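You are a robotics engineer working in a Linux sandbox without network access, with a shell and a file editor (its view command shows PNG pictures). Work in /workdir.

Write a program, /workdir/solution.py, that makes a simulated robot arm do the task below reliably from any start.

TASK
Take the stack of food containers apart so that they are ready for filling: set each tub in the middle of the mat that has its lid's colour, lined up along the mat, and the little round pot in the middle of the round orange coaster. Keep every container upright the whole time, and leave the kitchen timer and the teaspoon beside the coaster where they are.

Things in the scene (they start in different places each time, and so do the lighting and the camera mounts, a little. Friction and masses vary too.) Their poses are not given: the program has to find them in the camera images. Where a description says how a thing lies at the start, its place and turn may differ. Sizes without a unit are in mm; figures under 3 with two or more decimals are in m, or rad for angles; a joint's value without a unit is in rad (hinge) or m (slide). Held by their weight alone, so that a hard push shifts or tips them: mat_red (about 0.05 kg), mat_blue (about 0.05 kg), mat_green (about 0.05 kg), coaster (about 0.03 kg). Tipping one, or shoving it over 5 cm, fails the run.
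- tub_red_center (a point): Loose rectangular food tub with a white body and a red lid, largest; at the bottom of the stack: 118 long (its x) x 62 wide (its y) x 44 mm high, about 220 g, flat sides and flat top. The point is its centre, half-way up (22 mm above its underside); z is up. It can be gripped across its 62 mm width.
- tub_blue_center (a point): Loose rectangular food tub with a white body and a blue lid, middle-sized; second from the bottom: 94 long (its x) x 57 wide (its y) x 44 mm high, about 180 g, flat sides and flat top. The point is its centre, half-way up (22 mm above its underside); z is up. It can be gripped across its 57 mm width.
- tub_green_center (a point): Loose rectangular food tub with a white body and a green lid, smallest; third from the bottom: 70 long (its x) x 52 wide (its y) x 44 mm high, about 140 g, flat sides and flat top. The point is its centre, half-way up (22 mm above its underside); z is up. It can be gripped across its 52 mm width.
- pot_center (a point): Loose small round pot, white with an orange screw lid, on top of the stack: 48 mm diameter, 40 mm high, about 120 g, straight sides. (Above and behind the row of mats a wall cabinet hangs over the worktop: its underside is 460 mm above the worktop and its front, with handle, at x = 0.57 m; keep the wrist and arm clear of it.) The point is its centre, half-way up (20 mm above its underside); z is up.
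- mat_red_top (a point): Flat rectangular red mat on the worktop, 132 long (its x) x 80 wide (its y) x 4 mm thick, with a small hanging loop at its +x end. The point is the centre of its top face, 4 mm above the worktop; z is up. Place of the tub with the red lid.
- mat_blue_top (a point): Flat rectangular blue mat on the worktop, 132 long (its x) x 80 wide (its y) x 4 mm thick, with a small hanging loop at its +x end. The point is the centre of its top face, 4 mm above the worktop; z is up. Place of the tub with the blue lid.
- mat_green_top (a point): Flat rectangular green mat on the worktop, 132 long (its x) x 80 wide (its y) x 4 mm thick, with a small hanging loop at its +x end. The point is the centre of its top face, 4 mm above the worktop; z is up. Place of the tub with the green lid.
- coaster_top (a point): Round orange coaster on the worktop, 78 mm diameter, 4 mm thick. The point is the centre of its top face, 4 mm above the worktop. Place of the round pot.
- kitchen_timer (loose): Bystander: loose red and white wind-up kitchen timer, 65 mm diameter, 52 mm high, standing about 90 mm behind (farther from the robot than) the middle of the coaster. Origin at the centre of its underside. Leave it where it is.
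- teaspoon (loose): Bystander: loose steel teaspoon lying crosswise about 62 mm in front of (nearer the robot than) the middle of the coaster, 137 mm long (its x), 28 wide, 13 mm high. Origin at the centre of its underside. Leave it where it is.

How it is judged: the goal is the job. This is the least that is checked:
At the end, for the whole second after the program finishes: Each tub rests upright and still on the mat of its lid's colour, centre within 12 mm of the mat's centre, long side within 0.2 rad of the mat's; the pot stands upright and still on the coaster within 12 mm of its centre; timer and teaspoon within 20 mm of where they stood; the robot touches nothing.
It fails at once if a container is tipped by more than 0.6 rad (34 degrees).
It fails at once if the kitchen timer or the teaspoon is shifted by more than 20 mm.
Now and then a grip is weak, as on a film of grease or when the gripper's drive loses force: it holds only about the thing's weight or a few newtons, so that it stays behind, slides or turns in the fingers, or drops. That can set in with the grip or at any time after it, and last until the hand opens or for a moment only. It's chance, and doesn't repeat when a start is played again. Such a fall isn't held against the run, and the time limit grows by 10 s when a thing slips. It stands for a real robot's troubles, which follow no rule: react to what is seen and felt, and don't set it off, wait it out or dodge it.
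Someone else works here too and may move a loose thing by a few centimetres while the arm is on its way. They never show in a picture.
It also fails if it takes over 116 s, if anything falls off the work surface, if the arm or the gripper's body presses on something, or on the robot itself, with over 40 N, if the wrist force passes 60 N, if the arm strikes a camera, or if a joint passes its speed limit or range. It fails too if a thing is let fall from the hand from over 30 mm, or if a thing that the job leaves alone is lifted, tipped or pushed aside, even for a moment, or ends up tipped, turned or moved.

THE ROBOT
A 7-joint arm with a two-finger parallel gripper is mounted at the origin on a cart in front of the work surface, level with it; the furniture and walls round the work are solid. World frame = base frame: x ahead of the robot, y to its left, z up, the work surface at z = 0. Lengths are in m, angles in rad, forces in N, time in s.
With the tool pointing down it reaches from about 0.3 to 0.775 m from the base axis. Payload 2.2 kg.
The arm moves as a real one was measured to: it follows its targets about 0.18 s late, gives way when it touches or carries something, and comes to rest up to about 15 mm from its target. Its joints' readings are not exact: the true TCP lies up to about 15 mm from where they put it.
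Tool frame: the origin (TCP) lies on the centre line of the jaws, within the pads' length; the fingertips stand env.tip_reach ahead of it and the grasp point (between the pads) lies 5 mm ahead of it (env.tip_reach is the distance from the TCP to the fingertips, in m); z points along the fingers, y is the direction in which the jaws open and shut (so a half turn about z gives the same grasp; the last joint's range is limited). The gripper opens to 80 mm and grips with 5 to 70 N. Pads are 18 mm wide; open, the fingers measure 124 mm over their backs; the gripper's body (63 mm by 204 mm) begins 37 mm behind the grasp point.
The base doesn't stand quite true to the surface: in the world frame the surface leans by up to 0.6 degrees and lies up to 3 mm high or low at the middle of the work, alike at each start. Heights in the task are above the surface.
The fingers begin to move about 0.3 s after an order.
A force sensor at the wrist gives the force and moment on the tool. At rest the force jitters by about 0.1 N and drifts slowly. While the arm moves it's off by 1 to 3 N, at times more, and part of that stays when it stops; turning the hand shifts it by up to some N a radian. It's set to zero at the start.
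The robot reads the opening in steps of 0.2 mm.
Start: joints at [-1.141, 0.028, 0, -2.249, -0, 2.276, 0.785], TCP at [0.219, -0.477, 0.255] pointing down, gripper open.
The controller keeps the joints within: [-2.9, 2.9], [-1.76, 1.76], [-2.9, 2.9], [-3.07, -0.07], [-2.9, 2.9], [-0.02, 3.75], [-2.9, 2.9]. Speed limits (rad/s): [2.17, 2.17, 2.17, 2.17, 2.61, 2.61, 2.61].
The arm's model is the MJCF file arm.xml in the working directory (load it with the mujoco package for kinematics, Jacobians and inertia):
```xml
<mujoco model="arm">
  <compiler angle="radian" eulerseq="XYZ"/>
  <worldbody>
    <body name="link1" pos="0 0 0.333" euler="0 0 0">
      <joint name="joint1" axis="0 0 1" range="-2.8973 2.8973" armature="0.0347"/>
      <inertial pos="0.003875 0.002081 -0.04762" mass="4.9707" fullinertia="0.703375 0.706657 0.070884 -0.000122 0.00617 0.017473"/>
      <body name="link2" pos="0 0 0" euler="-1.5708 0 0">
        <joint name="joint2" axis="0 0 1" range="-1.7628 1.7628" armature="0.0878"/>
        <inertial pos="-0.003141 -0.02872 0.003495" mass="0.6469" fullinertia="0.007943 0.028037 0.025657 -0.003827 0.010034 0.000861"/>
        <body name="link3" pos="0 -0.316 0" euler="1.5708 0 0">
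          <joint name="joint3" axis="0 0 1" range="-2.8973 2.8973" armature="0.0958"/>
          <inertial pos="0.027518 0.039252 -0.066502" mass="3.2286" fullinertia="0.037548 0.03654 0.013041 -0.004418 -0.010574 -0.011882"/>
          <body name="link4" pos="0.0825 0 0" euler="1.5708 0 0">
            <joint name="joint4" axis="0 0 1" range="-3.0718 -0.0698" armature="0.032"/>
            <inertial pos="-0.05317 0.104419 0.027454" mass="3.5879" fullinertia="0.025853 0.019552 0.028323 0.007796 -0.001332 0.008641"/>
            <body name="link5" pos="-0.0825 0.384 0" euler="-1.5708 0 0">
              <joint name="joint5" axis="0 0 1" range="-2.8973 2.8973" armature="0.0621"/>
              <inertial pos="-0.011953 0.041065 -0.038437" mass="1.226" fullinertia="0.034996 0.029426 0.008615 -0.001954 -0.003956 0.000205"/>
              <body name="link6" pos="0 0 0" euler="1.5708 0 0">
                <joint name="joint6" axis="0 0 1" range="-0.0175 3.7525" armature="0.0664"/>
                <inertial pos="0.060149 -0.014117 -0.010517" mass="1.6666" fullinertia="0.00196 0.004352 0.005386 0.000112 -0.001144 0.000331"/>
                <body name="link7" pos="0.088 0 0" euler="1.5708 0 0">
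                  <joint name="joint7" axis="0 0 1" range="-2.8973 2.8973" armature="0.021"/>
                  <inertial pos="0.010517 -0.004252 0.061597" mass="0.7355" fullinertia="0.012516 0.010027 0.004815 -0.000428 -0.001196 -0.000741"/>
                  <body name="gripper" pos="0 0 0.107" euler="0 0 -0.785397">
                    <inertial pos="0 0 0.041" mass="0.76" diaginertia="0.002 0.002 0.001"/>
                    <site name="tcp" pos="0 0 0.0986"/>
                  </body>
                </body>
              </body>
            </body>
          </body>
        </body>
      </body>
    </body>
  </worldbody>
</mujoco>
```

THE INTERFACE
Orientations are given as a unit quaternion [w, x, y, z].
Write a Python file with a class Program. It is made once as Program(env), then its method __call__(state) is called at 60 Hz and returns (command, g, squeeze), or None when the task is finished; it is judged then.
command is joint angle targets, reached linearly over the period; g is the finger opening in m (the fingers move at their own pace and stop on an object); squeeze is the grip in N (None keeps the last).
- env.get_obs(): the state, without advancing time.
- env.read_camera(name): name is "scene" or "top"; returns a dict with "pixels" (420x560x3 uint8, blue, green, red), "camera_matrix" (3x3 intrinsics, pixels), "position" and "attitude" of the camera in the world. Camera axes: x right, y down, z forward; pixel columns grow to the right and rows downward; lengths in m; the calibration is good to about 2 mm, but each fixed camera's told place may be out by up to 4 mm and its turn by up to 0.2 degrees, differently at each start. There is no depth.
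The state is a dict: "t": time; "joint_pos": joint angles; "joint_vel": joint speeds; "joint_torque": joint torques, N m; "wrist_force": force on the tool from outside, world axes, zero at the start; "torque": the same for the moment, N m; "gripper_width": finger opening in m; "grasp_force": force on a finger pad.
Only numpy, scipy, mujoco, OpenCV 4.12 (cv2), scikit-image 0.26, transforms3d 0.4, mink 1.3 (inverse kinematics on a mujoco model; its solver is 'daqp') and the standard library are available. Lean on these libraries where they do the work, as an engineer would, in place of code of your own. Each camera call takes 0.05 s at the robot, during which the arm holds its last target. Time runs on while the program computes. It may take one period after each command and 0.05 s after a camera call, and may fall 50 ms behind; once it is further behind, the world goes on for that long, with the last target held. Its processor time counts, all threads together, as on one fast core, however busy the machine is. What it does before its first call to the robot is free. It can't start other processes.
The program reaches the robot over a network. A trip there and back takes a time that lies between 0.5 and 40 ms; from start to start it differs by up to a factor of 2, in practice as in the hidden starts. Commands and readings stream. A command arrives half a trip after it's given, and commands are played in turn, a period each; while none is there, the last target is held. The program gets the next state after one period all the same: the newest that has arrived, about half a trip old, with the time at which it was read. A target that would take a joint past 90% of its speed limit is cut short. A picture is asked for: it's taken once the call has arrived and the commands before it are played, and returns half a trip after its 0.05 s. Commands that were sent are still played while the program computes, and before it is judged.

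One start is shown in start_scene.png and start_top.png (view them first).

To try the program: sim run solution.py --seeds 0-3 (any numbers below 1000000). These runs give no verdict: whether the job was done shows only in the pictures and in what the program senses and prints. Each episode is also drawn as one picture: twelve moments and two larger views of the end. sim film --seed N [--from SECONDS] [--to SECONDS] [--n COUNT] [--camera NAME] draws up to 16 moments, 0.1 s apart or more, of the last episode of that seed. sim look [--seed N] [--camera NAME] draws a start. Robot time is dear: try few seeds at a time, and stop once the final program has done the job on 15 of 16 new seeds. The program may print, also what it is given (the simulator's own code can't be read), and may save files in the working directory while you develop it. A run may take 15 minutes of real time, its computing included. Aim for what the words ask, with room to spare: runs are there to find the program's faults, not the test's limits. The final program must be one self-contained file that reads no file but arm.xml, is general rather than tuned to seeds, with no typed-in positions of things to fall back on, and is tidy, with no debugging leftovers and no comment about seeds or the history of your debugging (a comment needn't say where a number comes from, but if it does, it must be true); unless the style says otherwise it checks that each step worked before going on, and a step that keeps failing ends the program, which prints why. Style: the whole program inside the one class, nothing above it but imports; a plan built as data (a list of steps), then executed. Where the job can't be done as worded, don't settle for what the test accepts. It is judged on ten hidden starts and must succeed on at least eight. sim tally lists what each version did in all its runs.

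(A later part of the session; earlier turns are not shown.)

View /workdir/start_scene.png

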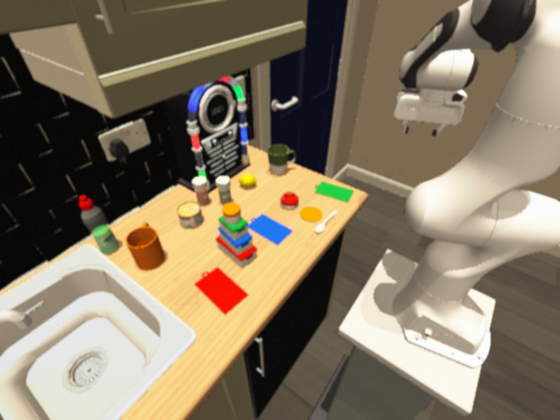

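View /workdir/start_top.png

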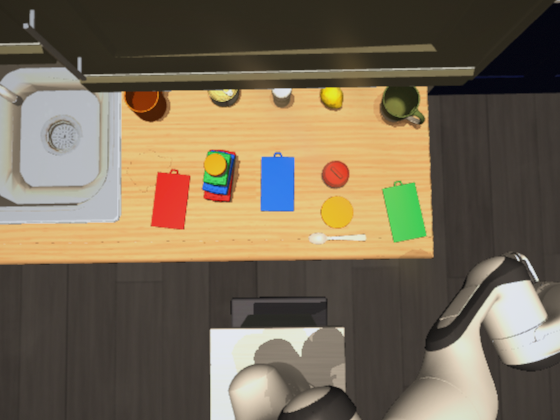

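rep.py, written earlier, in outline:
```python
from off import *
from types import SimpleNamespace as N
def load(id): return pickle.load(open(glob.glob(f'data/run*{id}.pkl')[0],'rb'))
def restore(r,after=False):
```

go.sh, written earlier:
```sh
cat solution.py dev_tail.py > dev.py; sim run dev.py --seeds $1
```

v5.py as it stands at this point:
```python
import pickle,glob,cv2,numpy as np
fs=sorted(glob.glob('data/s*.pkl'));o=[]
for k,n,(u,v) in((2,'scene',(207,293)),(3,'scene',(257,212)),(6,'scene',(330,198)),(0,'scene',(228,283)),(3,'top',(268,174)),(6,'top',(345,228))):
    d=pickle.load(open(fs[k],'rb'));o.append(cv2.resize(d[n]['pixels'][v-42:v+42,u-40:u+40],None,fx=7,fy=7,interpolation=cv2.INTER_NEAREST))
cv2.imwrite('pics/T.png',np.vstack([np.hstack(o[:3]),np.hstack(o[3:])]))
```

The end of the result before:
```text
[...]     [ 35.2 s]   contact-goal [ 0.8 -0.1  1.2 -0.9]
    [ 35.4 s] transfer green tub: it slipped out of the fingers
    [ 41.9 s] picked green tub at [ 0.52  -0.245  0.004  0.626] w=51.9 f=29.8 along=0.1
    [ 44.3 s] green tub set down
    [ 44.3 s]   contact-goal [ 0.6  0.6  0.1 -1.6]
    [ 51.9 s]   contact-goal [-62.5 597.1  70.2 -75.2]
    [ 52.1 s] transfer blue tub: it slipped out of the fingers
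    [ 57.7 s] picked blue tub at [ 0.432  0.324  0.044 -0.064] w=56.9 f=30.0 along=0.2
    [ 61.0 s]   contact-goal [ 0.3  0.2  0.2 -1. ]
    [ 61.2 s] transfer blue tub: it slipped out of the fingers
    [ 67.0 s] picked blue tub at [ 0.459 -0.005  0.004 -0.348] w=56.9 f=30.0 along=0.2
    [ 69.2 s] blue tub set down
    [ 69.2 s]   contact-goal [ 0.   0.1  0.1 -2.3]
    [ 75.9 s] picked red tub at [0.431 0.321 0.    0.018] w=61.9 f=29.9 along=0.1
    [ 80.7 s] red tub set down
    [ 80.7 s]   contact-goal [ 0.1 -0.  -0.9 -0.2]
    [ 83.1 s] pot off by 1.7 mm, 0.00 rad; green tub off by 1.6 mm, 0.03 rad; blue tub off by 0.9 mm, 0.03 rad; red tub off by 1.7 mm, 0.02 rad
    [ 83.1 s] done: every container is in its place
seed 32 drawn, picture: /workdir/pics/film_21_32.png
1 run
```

```bash
cd /workdir; sim run solution.py --seeds 100-107
```

```text
seed 100: ran (53.33 s, 1.93 s of it while the program computed)
  peaks (forces smoothed over 0.04 s; joint_speed as a share of its limit): {'wrist_N': 9.99, 'joint_speed': 0.57}
  printed:
    [ 11.1 s] pot set down
    [ 21.5 s] green tub set down
    [ 32.6 s] blue tub set down
    [ 40.2 s] transfer red tub: it slipped out of the fingers
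    [ 48.8 s] red tub set down
    [ 51.7 s] pot off by 1.2 mm, 0.00 rad; green tub off by 1.1 mm, 0.02 rad; blue tub off by 0.5 mm, 0.03 rad; red tub off by 1.9 mm, 0.01 rad
    [ 51.7 s] done: every container is in its place
seed 101: ran (47.4 s, 1.72 s of it while the program computed)
  peaks (forces smoothed over 0.04 s; joint_speed as a share of its limit): {'wrist_N': 8.42, 'joint_speed': 0.62}
  printed:
    [ 12.4 s] pot set down
    [ 21.9 s] green tub set down
    [ 32.4 s] blue tub set down
    [ 43.4 s] red tub set down
    [ 45.7 s] pot off by 1.1 mm, 0.00 rad; green tub off by 1.7 mm, 0.02 rad; blue tub off by 1.6 mm, 0.03 rad; red tub off by 0.7 mm, 0.00 rad
    [ 45.7 s] done: every container is in its place
seed 102: ran (48.84 s, 1.63 s of it while the program computed)
  peaks (forces smoothed over 0.04 s; joint_speed as a share of its limit): {'wrist_N': 11.31, 'joint_speed': 0.63}; upsets: ['mat_red was moved 26 mm at 1.5 s']
  printed:
    [  3.7 s] the red mat is not where it was
    [ 11.8 s] pot set down
    [ 23.8 s] green tub set down
    [ 35.0 s] blue tub set down
    [ 44.7 s] red tub set down
    [ 47.2 s] pot off by 0.8 mm, 0.00 rad; green tub off by 0.7 mm, 0.01 rad; blue tub off by 1.3 mm, 0.00 rad; red tub off by 2.3 mm, 0.01 rad
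    [ 47.2 s] done: every container is in its place
seed 103: ran (59.43 s, 2.67 s of it while the program computed)
  peaks (forces smoothed over 0.04 s; joint_speed as a share of its limit): {'wrist_N': 9.31, 'joint_speed': 0.62}; upsets: ['mat_red was moved 18 mm at 29.5 s']
  printed:
    [ 12.3 s] pot set down
    [ 22.7 s] green tub set down
    [ 31.8 s] blue tub set down
    [ 34.4 s] the red mat is not where it was
    [ 42.5 s] red tub set down
    [ 46.4 s] pot off by 1.5 mm, 0.00 rad; green tub off by 1.8 mm, 1.04 rad; blue tub off by 0.8 mm, 0.02 rad; red tub off by 0.8 mm, 0.02 rad
    [ 55.2 s] green tub set down
    [ 57.7 s] pot off by 1.9 mm, 0.00 rad; green tub off by 1.0 mm, 0.03 rad; blue tub off by 0.8 mm, 0.02 rad; red tub off by 0.3 mm, 0.02 rad
    [ 57.7 s] done: every container is in its place
seed 104: ran (51.89 s, 1.98 s of it while the program computed)
  peaks (forces smoothed over 0.04 s; joint_speed as a share of its limit): {'wrist_N': 11.69, 'joint_speed': 0.62}
  printed:
    [ 12.2 s] pot set down
    [ 24.1 s] green tub set down
    [ 35.9 s] blue tub set down
    [ 47.8 s] red tub set down
    [ 50.2 s] pot off by 2.2 mm, 0.00 rad; green tub off by 1.2 mm, 0.00 rad; blue tub off by 1.8 mm, 0.03 rad; red tub off by 1.6 mm, 0.03 rad
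    [ 50.2 s] done: every container is in its place
seed 105: ran (48.97 s, 2.4 s of it while the program computed)
  peaks (forces smoothed over 0.04 s; joint_speed as a share of its limit): {'wrist_N': 9.56, 'joint_speed': 0.54}; upsets: ['mat_red was moved 29 mm at 16.1 s']
  printed:
    [ 11.4 s] pot set down
    [ 21.5 s] green tub set down
    [ 24.0 s] the red mat is not where it was
    [ 32.8 s] blue tub set down
    [ 42.9 s] red tub set down
    [ 47.3 s] pot off by 2.3 mm, 0.00 rad; green tub off by 2.0 mm, 0.00 rad; blue tub off by 0.2 mm, 0.02 rad; red tub off by 4.5 mm, 0.00 rad
    [ 47.3 s] done: every container is in its place
seed 106: ran (65.73 s, 1.9 s of it while the program computed)
  peaks (forces smoothed over 0.04 s; joint_speed as a share of its limit): {'wrist_N': 10.3, 'joint_speed': 0.62}
  printed:
    [ 13.5 s] pot set down
    [ 24.6 s] green tub set down
    [ 35.8 s] blue tub set down
    [ 47.8 s] red tub set down
    [ 50.0 s] pot off by 2.1 mm, 0.00 rad; green tub off by 1.3 mm, 0.69 rad; blue tub off by 1.9 mm, 0.01 rad; red tub off by 1.8 mm, 0.01 rad
    [ 59.9 s] green tub set down
    [ 64.1 s] pot off by 2.1 mm, 0.00 rad; green tub off by 0.0 mm, 0.02 rad; blue tub off by 1.9 mm, 0.01 rad; red tub off by 1.8 mm, 0.02 rad
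    [ 64.1 s] done: every container is in its place
seed 107: ran (49.89 s, 1.85 s of it while the program computed)
  peaks (forces smoothed over 0.04 s; joint_speed as a share of its limit): {'wrist_N': 9.98, 'joint_speed': 0.63}
  printed:
    [ 11.7 s] pot set down
    [ 21.6 s] green tub set down
    [ 32.6 s] blue tub set down
    [ 45.6 s] red tub set down
    [ 48.2 s] pot off by 1.7 mm, 0.00 rad; green tub off by 0.6 mm, 0.01 rad; blue tub off by 1.0 mm, 0.02 rad; red tub off by 2.0 mm, 0.01 rad
    [ 48.2 s] done: every container is in its place
seed 100 drawn, picture: /workdir/pics/film_29_100.png
seed 101 drawn, picture: /workdir/pics/film_29_101.png
seed 102 drawn, picture: /workdir/pics/film_29_102.png
seed 103 drawn, picture: /workdir/pics/film_29_103.png
seed 104 drawn, picture: /workdir/pics/film_29_104.png
seed 105 drawn, picture: /workdir/pics/film_29_105.png
seed 106 drawn, picture: /workdir/pics/film_29_106.png
seed 107 drawn, picture: /workdir/pics/film_29_107.png
8 run
```

```bash
cd /workdir; sim run solution.py --seeds 108-115
cat > mont.py <<'E'
import cv2,glob,numpy as np
T=[]
for s in range(100,116):
    im=cv2.imread(sorted(glob.glob(f'pics/film_*_{s}.png'))[-1]);c=cv2.resize(im[790:975,110:510],None,fx=1.6,fy=1.6,interpolation=cv2.INTER_CUBIC)
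    c=cv2.convertScaleAbs(c,alpha=1.2);cv2.putText(c,str(s),(5,22),0,.8,(255,255,255),2);T.append(c)
T+=[T[0]*0]*2
cv2.imwrite('pics/T.png',np.vstack([np.hstack(T[i:i+3]) for i in range(0,18,3)]))
E
python mont.py
```

View /workdir/pics/T.png

```text
seed 108: ran (101.82 s, 3.8 s of it while the program computed)
  peaks (forces smoothed over 0.04 s; joint_speed as a share of its limit): {'wrist_N': 11.94, 'joint_speed': 0.61}; upsets: ['mat_red was moved 27 mm at 11.1 s']
  printed:
    [ 14.5 s] pot set down
    [ 19.6 s] the red mat is not where it was
    [ 27.9 s] green tub set down
    [ 39.1 s] blue tub set down
    [ 51.6 s] red tub set down
    [ 54.6 s] pot off by 0.7 mm, 0.00 rad; green tub off by 0.9 mm, 0.00 rad; blue tub off by 0.5 mm, 0.03 rad; red tub off by 1.2 mm, 0.86 rad
    [ 62.9 s] red tub set down
    [ 65.9 s] pot off by 0.7 mm, 0.00 rad; green tub off by 0.9 mm, 0.00 rad; blue tub off by 0.2 mm, 0.03 rad; red tub off by 1.6 mm, 0.86 rad
    [ 74.4 s] red tub set down
    [ 77.5 s] pot off by 0.7 mm, 0.00 rad; green tub off by 0.9 mm, 0.00 rad; blue tub off by 0.2 mm, 0.03 rad; red tub off by 1.5 mm, 0.86 rad
    [ 83.2 s] transfer red tub: it slipped out of the fingers
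    [ 96.0 s] red tub set down
    [100.0 s] pot off by 1.4 mm, 0.00 rad; green tub off by 0.9 mm, 0.01 rad; blue tub off by 1.2 mm, 0.03 rad; red tub off by 2.5 mm, 0.01 rad
    [100.0 s] done: every container is in its place
seed 109: ran (46.98 s, 2.14 s of it while the program computed)
  peaks (forces smoothed over 0.04 s; joint_speed as a share of its limit): {'wrist_N': 13.92, 'joint_speed': 0.61}
  printed:
    [ 11.7 s] pot set down
    [ 21.9 s] green tub set down
    [ 32.9 s] blue tub set down
    [ 42.8 s] red tub set down
    [ 45.3 s] pot off by 1.0 mm, 0.00 rad; green tub off by 2.3 mm, 0.02 rad; blue tub off by 2.4 mm, 0.01 rad; red tub off by 0.9 mm, 0.02 rad
    [ 45.3 s] done: every container is in its place
seed 110: ran (46.43 s, 1.99 s of it while the program computed)
  peaks (forces smoothed over 0.04 s; joint_speed as a share of its limit): {'wrist_N': 10.69, 'joint_speed': 0.52}
  printed:
    [ 12.0 s] pot set down
    [ 22.9 s] green tub set down
    [ 32.3 s] blue tub set down
    [ 42.1 s] red tub set down
    [ 44.7 s] pot off by 1.7 mm, 0.00 rad; green tub off by 0.3 mm, 0.00 rad; blue tub off by 1.4 mm, 0.02 rad; red tub off by 0.9 mm, 0.00 rad
    [ 44.7 s] done: every container is in its place
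seed 111: ran (73.85 s, 4.45 s of it while the program computed)
  peaks (forces smoothed over 0.04 s; joint_speed as a share of its limit): {'wrist_N': 8.18, 'joint_speed': 0.64}
  printed:
    [ 15.7 s] pot set down
    [ 19.7 s] the green tub is not where it was
    [ 19.7 s] transfer green tub: it was moved
    [ 21.1 s] the green tub is not where it was
    [ 22.8 s] the green tub is not where it was
    [ 22.8 s] transfer green tub: it was moved
    [ 24.2 s] the green tub is not where it was
    [ 25.6 s] the green tub is not where it was
    [ 25.6 s] transfer green tub: it was moved
    [ 27.1 s] the green tub is not where it was
    [ 34.9 s] green tub set down
    [ 45.1 s] blue tub set down
    [ 57.1 s] red tub set down
    [ 60.5 s] pot off by 1.4 mm, 0.00 rad; green tub off by 2.0 mm, 1.16 rad; blue tub off by 1.2 mm, 0.01 rad; red tub off by 0.5 mm, 0.03 rad
    [ 69.9 s] green tub set down
    [ 72.2 s] pot off by 0.5 mm, 0.00 rad; green tub off by 2.1 mm, 0.05 rad; blue tub off by 1.5 mm, 0.01 rad; red tub off by 0.0 mm, 0.03 rad
    [ 72.2 s] done: every container is in its place
seed 112: ran (48.82 s, 1.76 s of it while the program computed)
  peaks (forces smoothed over 0.04 s; joint_speed as a share of its limit): {'wrist_N': 9.21, 'joint_speed': 0.63}
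  printed:
    [ 12.0 s] pot set down
    [ 22.0 s] green tub set down
    [ 32.3 s] blue tub set down
    [ 43.1 s] red tub set down
    [ 46.9 s] pot off by 0.7 mm, 0.00 rad; green tub off by 1.5 mm, 0.00 rad; blue tub off by 1.0 mm, 0.04 rad; red tub off by 1.5 mm, 0.02 rad
    [ 46.9 s] done: every container is in its place
seed 113: ran (46.9 s, 1.75 s of it while the program computed)
  peaks (forces smoothed over 0.04 s; joint_speed as a share of its limit): {'wrist_N': 10.22, 'joint_speed': 0.52}
  printed:
    [ 11.3 s] pot set down
    [ 21.2 s] green tub set down
    [ 30.5 s] blue tub set down
    [ 41.5 s] red tub set down
    [ 45.2 s] pot off by 1.4 mm, 0.00 rad; green tub off by 0.6 mm, 0.03 rad; blue tub off by 1.1 mm, 0.01 rad; red tub off by 0.8 mm, 0.01 rad
    [ 45.2 s] done: every container is in its place
seed 114: ran (55.68 s, 1.35 s of it while the program computed)
  peaks (forces smoothed over 0.04 s; joint_speed as a share of its limit): {'wrist_N': 9.25, 'joint_speed': 0.64}
  printed:
    [ 11.4 s] pot set down
    [ 18.4 s] transfer green tub: it slipped out of the fingers
    [ 27.9 s] green tub set down
    [ 40.7 s] blue tub set down
    [ 51.7 s] red tub set down
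    [ 54.0 s] pot off by 0.9 mm, 0.00 rad; green tub off by 0.9 mm, 0.01 rad; blue tub off by 1.4 mm, 0.01 rad; red tub off by 0.2 mm, 0.01 rad
    [ 54.0 s] done: every container is in its place
seed 115: ran (68.06 s, 2.39 s of it while the program computed)
  peaks (forces smoothed over 0.04 s; joint_speed as a share of its limit): {'wrist_N': 9.1, 'joint_speed': 0.63}
  printed:
    [  8.0 s] transfer pot: it slipped out of the fingers
    [ 16.7 s] pot set down
    [ 27.0 s] green tub set down
    [ 36.6 s] blue tub set down
    [ 48.0 s] red tub set down
    [ 50.7 s] pot off by 1.5 mm, 0.00 rad; green tub off by 2.2 mm, 1.41 rad; blue tub off by 0.7 mm, 0.00 rad; red tub off by 2.2 mm, 0.03 rad
    [ 62.3 s] green tub set down
    [ 66.4 s] pot off by 1.5 mm, 0.00 rad; green tub off by 0.5 mm, 0.02 rad; blue tub off by 0.7 mm, 0.00 rad; red tub off by 3.4 mm, 0.02 rad
    [ 66.4 s] done: every container is in its place
seed 108 drawn, picture: /workdir/pics/film_37_108.png
seed 109 drawn, picture: /workdir/pics/film_37_109.png
seed 110 drawn, picture: /workdir/pics/film_37_110.png
seed 111 drawn, picture: /workdir/pics/film_37_111.png
seed 112 drawn, picture: /workdir/pics/film_37_112.png
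seed 113 drawn, picture: /workdir/pics/film_37_113.png
seed 114 drawn, picture: /workdir/pics/film_37_114.png
seed 115 drawn, picture: /workdir/pics/film_37_115.png
8 run
```

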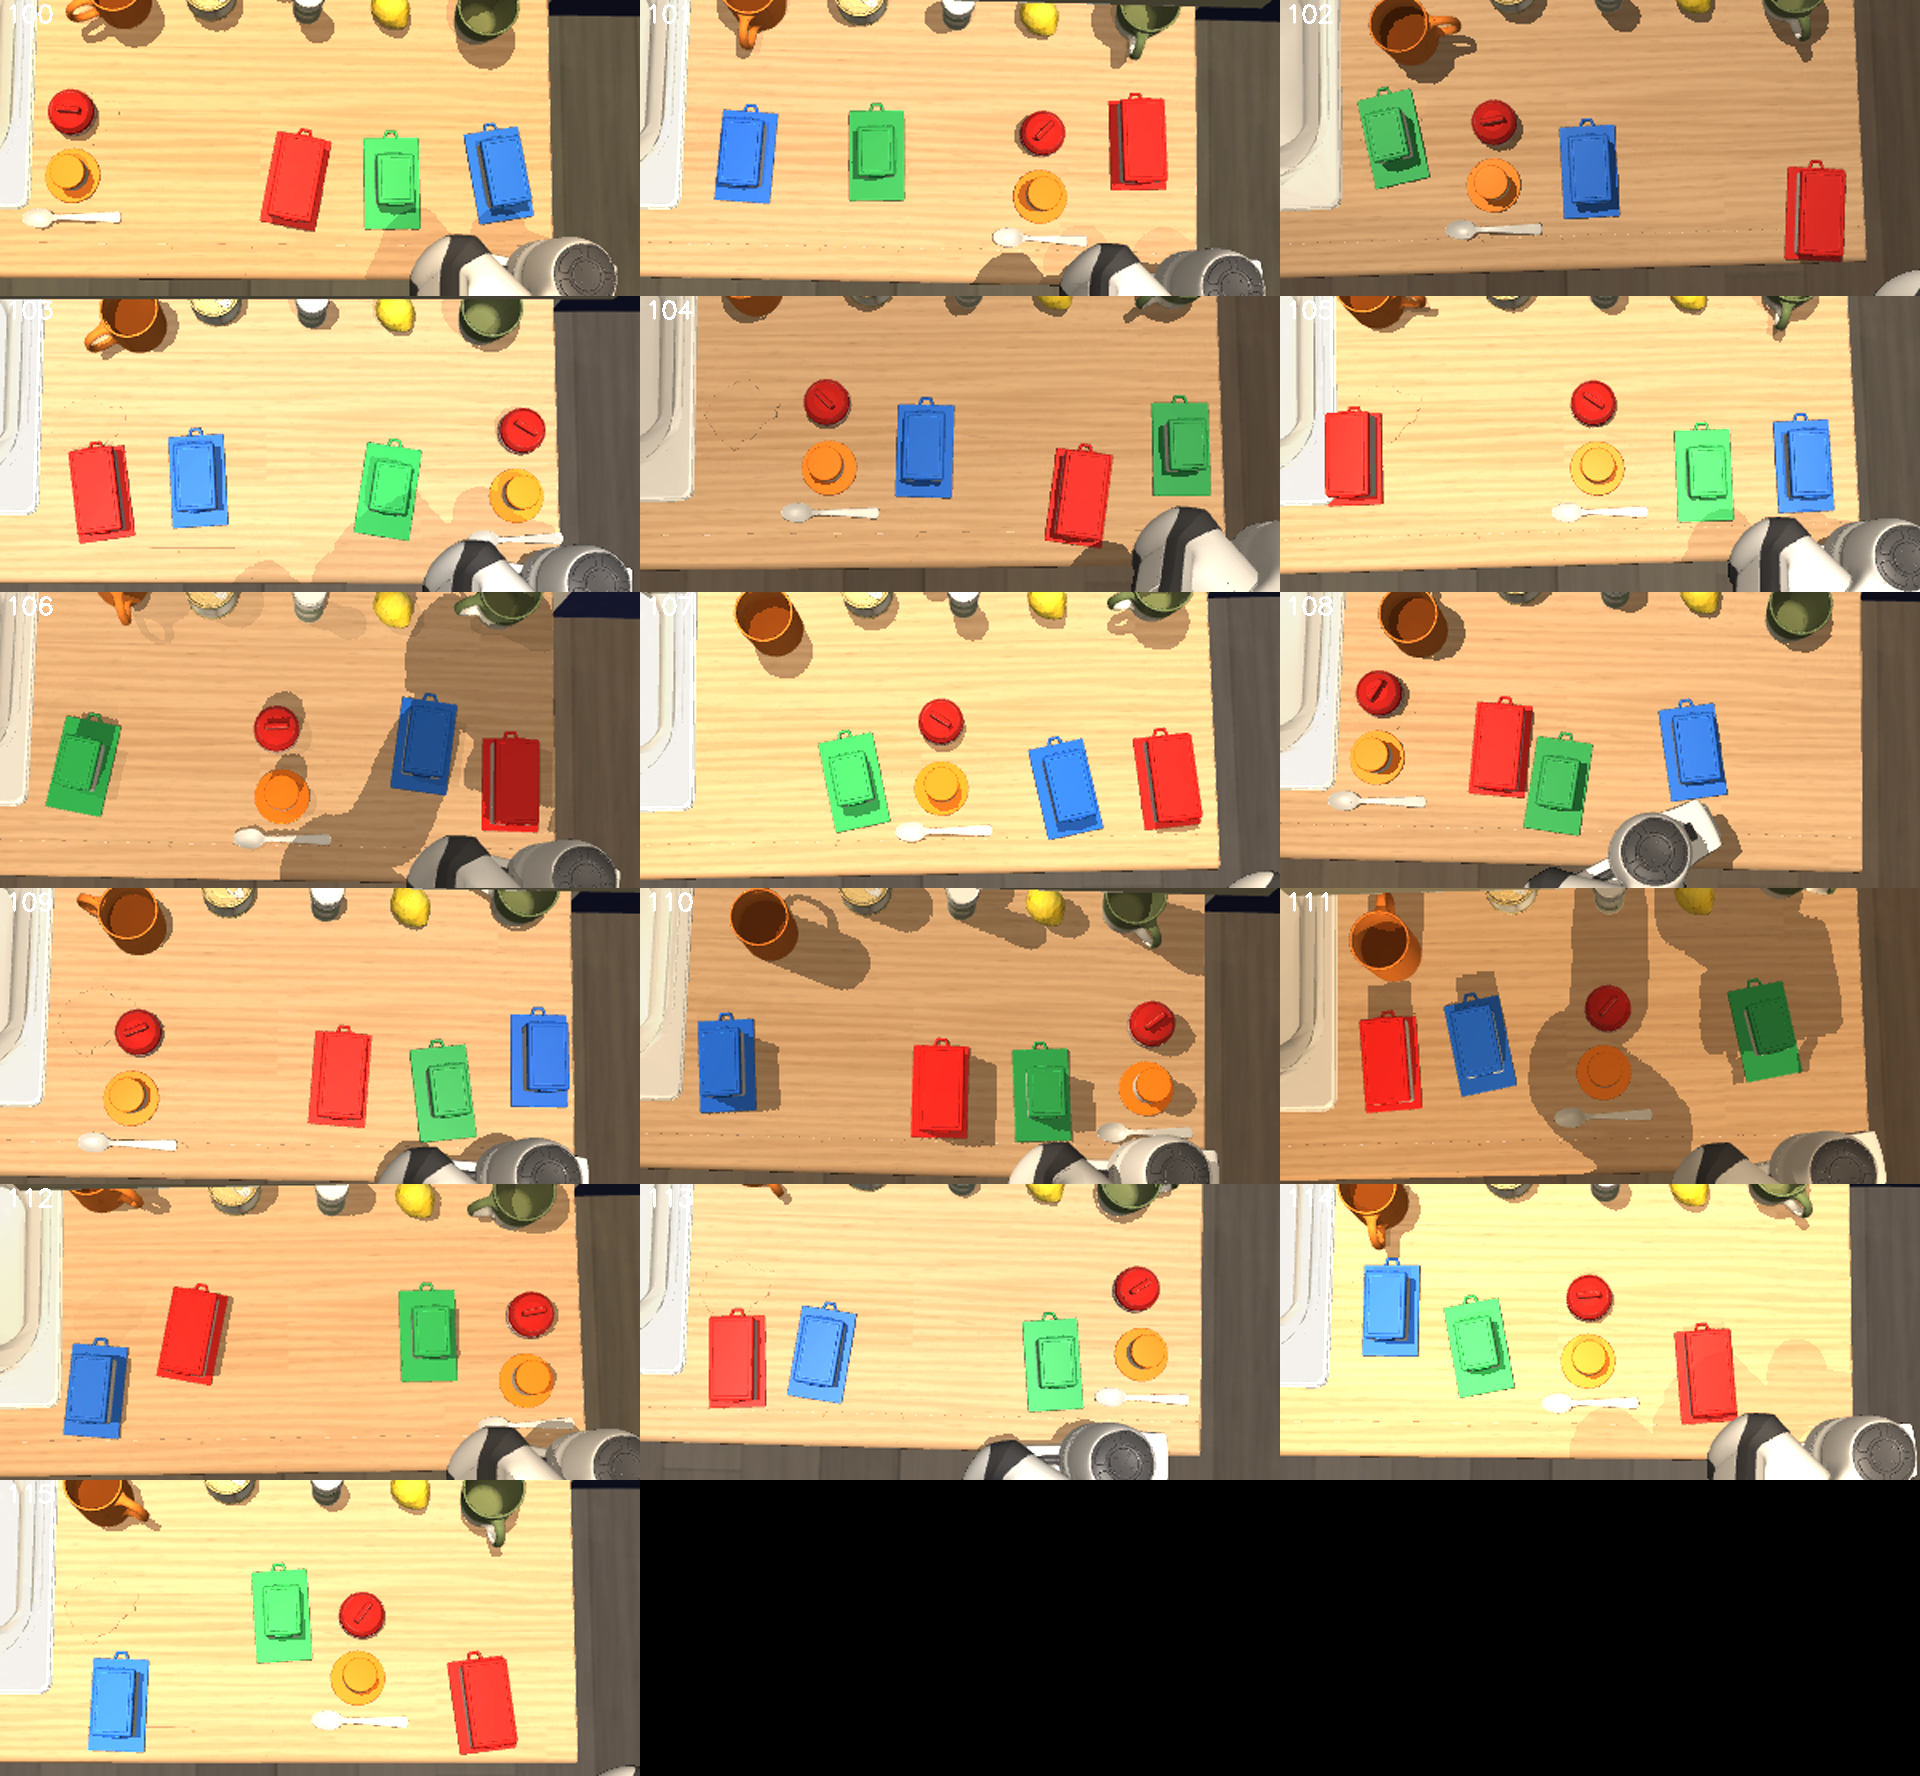

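```bash
cd /workdir; sh go.sh 111 | tail -22; cat > v7.py <<'E'
from rep import *
f=sorted(glob.glob('data/run*.pkl'))[-1];rec,log=pickle.load(open(f,'rb'));o=[]
for r in rec:
    if r.get('only')==['green tub'] and len(o)<3:
        P,V=restore(r);t=P.things['green tub'];ev=P.evidence(t,V);a=P.assess(t,ev,t.pose);z=zoom(P,V,t,6,30)
        t.pose=r['after']['green tub'][0];b=P.assess(t,ev,t.pose);print(r['state']['t'],a,b,P.wood);o.append(np.hstack([z,zoom(P,V,t,6,30)[:,360:]]))
cv2.imwrite('pics/T.png',np.vstack(o))
E
python v7.py
```

View /workdir/pics/T.png

```text
  printed:
    id 216541_2803
    [ 12.5 s] picked pot at [ 0.457 -0.134  0.132  0.   ] w=47.4 f=30.0 along=-0.2
    [ 15.4 s] pot set down
    [ 15.4 s]   contact-goal [-0.2  0.4 -0.  -2.1]
    [ 22.3 s] picked green tub at [ 0.459 -0.134  0.088  0.134] w=51.9 f=29.9 along=-0.3
    [ 25.4 s] green tub set down
    [ 25.4 s]   contact-goal [ 0.1  0.3 -1.2 -1.3]
    [ 32.1 s] picked blue tub at [ 0.458 -0.138  0.044  0.134] w=56.9 f=29.9 along=0.1
    [ 35.7 s] blue tub set down
    [ 35.7 s]   contact-goal [-0.1  0.5 -1.   1.7]
    [ 43.1 s] picked red tub at [ 0.461 -0.137  0.     0.042] w=61.9 f=29.9 along=0.4
    [ 47.7 s] red tub set down
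    [ 47.7 s]   contact-goal [-0.5  0.3 -0.6  1.3]
    [ 51.1 s] pot off by 1.7 mm, 0.00 rad; green tub off by 2.1 mm, 1.16 rad; blue tub off by 1.3 mm, 0.01 rad; red tub off by 0.5 mm, 0.02 rad
    [ 57.6 s] picked green tub at [ 0.506 -0.239  0.004 -0.883] w=51.9 f=30.0 along=0.1
    [ 60.7 s] green tub set down
    [ 60.7 s]   contact-goal [0.1 0.2 0.2 2.2]
    [ 63.0 s] pot off by 0.3 mm, 0.00 rad; green tub off by 1.5 mm, 0.00 rad; blue tub off by 1.3 mm, 0.01 rad; red tub off by 0.0 mm, 0.03 rad
    [ 63.0 s] done: every container is in its place
seed 111 drawn, picture: /workdir/pics/film_38_111.png
1 run
19.3917 namespace(pose=array([ 0.4593, -0.1345,  0.088 ,  0.1343]), score=np.float64(184.3408338954367), visible=np.float64(0.2471612477886771), match=np.float64(0.80497845305627)) namespace(pose=array([ 0.4593, -0.1345,  0.088 ,  0.1343]), score=np.float64(184.3408338954367), visible=np.float64(0.2471612477886771), match=np.float64(0.80497845305627)) {'top': [np.float64(16.0), np.float64(137.0)], 'scene': [np.float64(18.0), np.float64(139.0)]}
54.7 namespace(pose=array([ 0.5057, -0.239 ,  0.004 , -0.883 ]), score=np.float64(128.97618577644374), visible=np.float64(0.3023371215217496), match=np.float64(0.778936962283025)) namespace(pose=array([ 0.5057, -0.239 ,  0.004 , -0.883 ]), score=np.float64(128.97618577644374), visible=np.float64(0.3023371215217496), match=np.float64(0.778936962283025)) {'top': [np.float64(16.0), np.float64(137.0)], 'scene': [np.float64(18.0), np.float64(139.0)]}
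```

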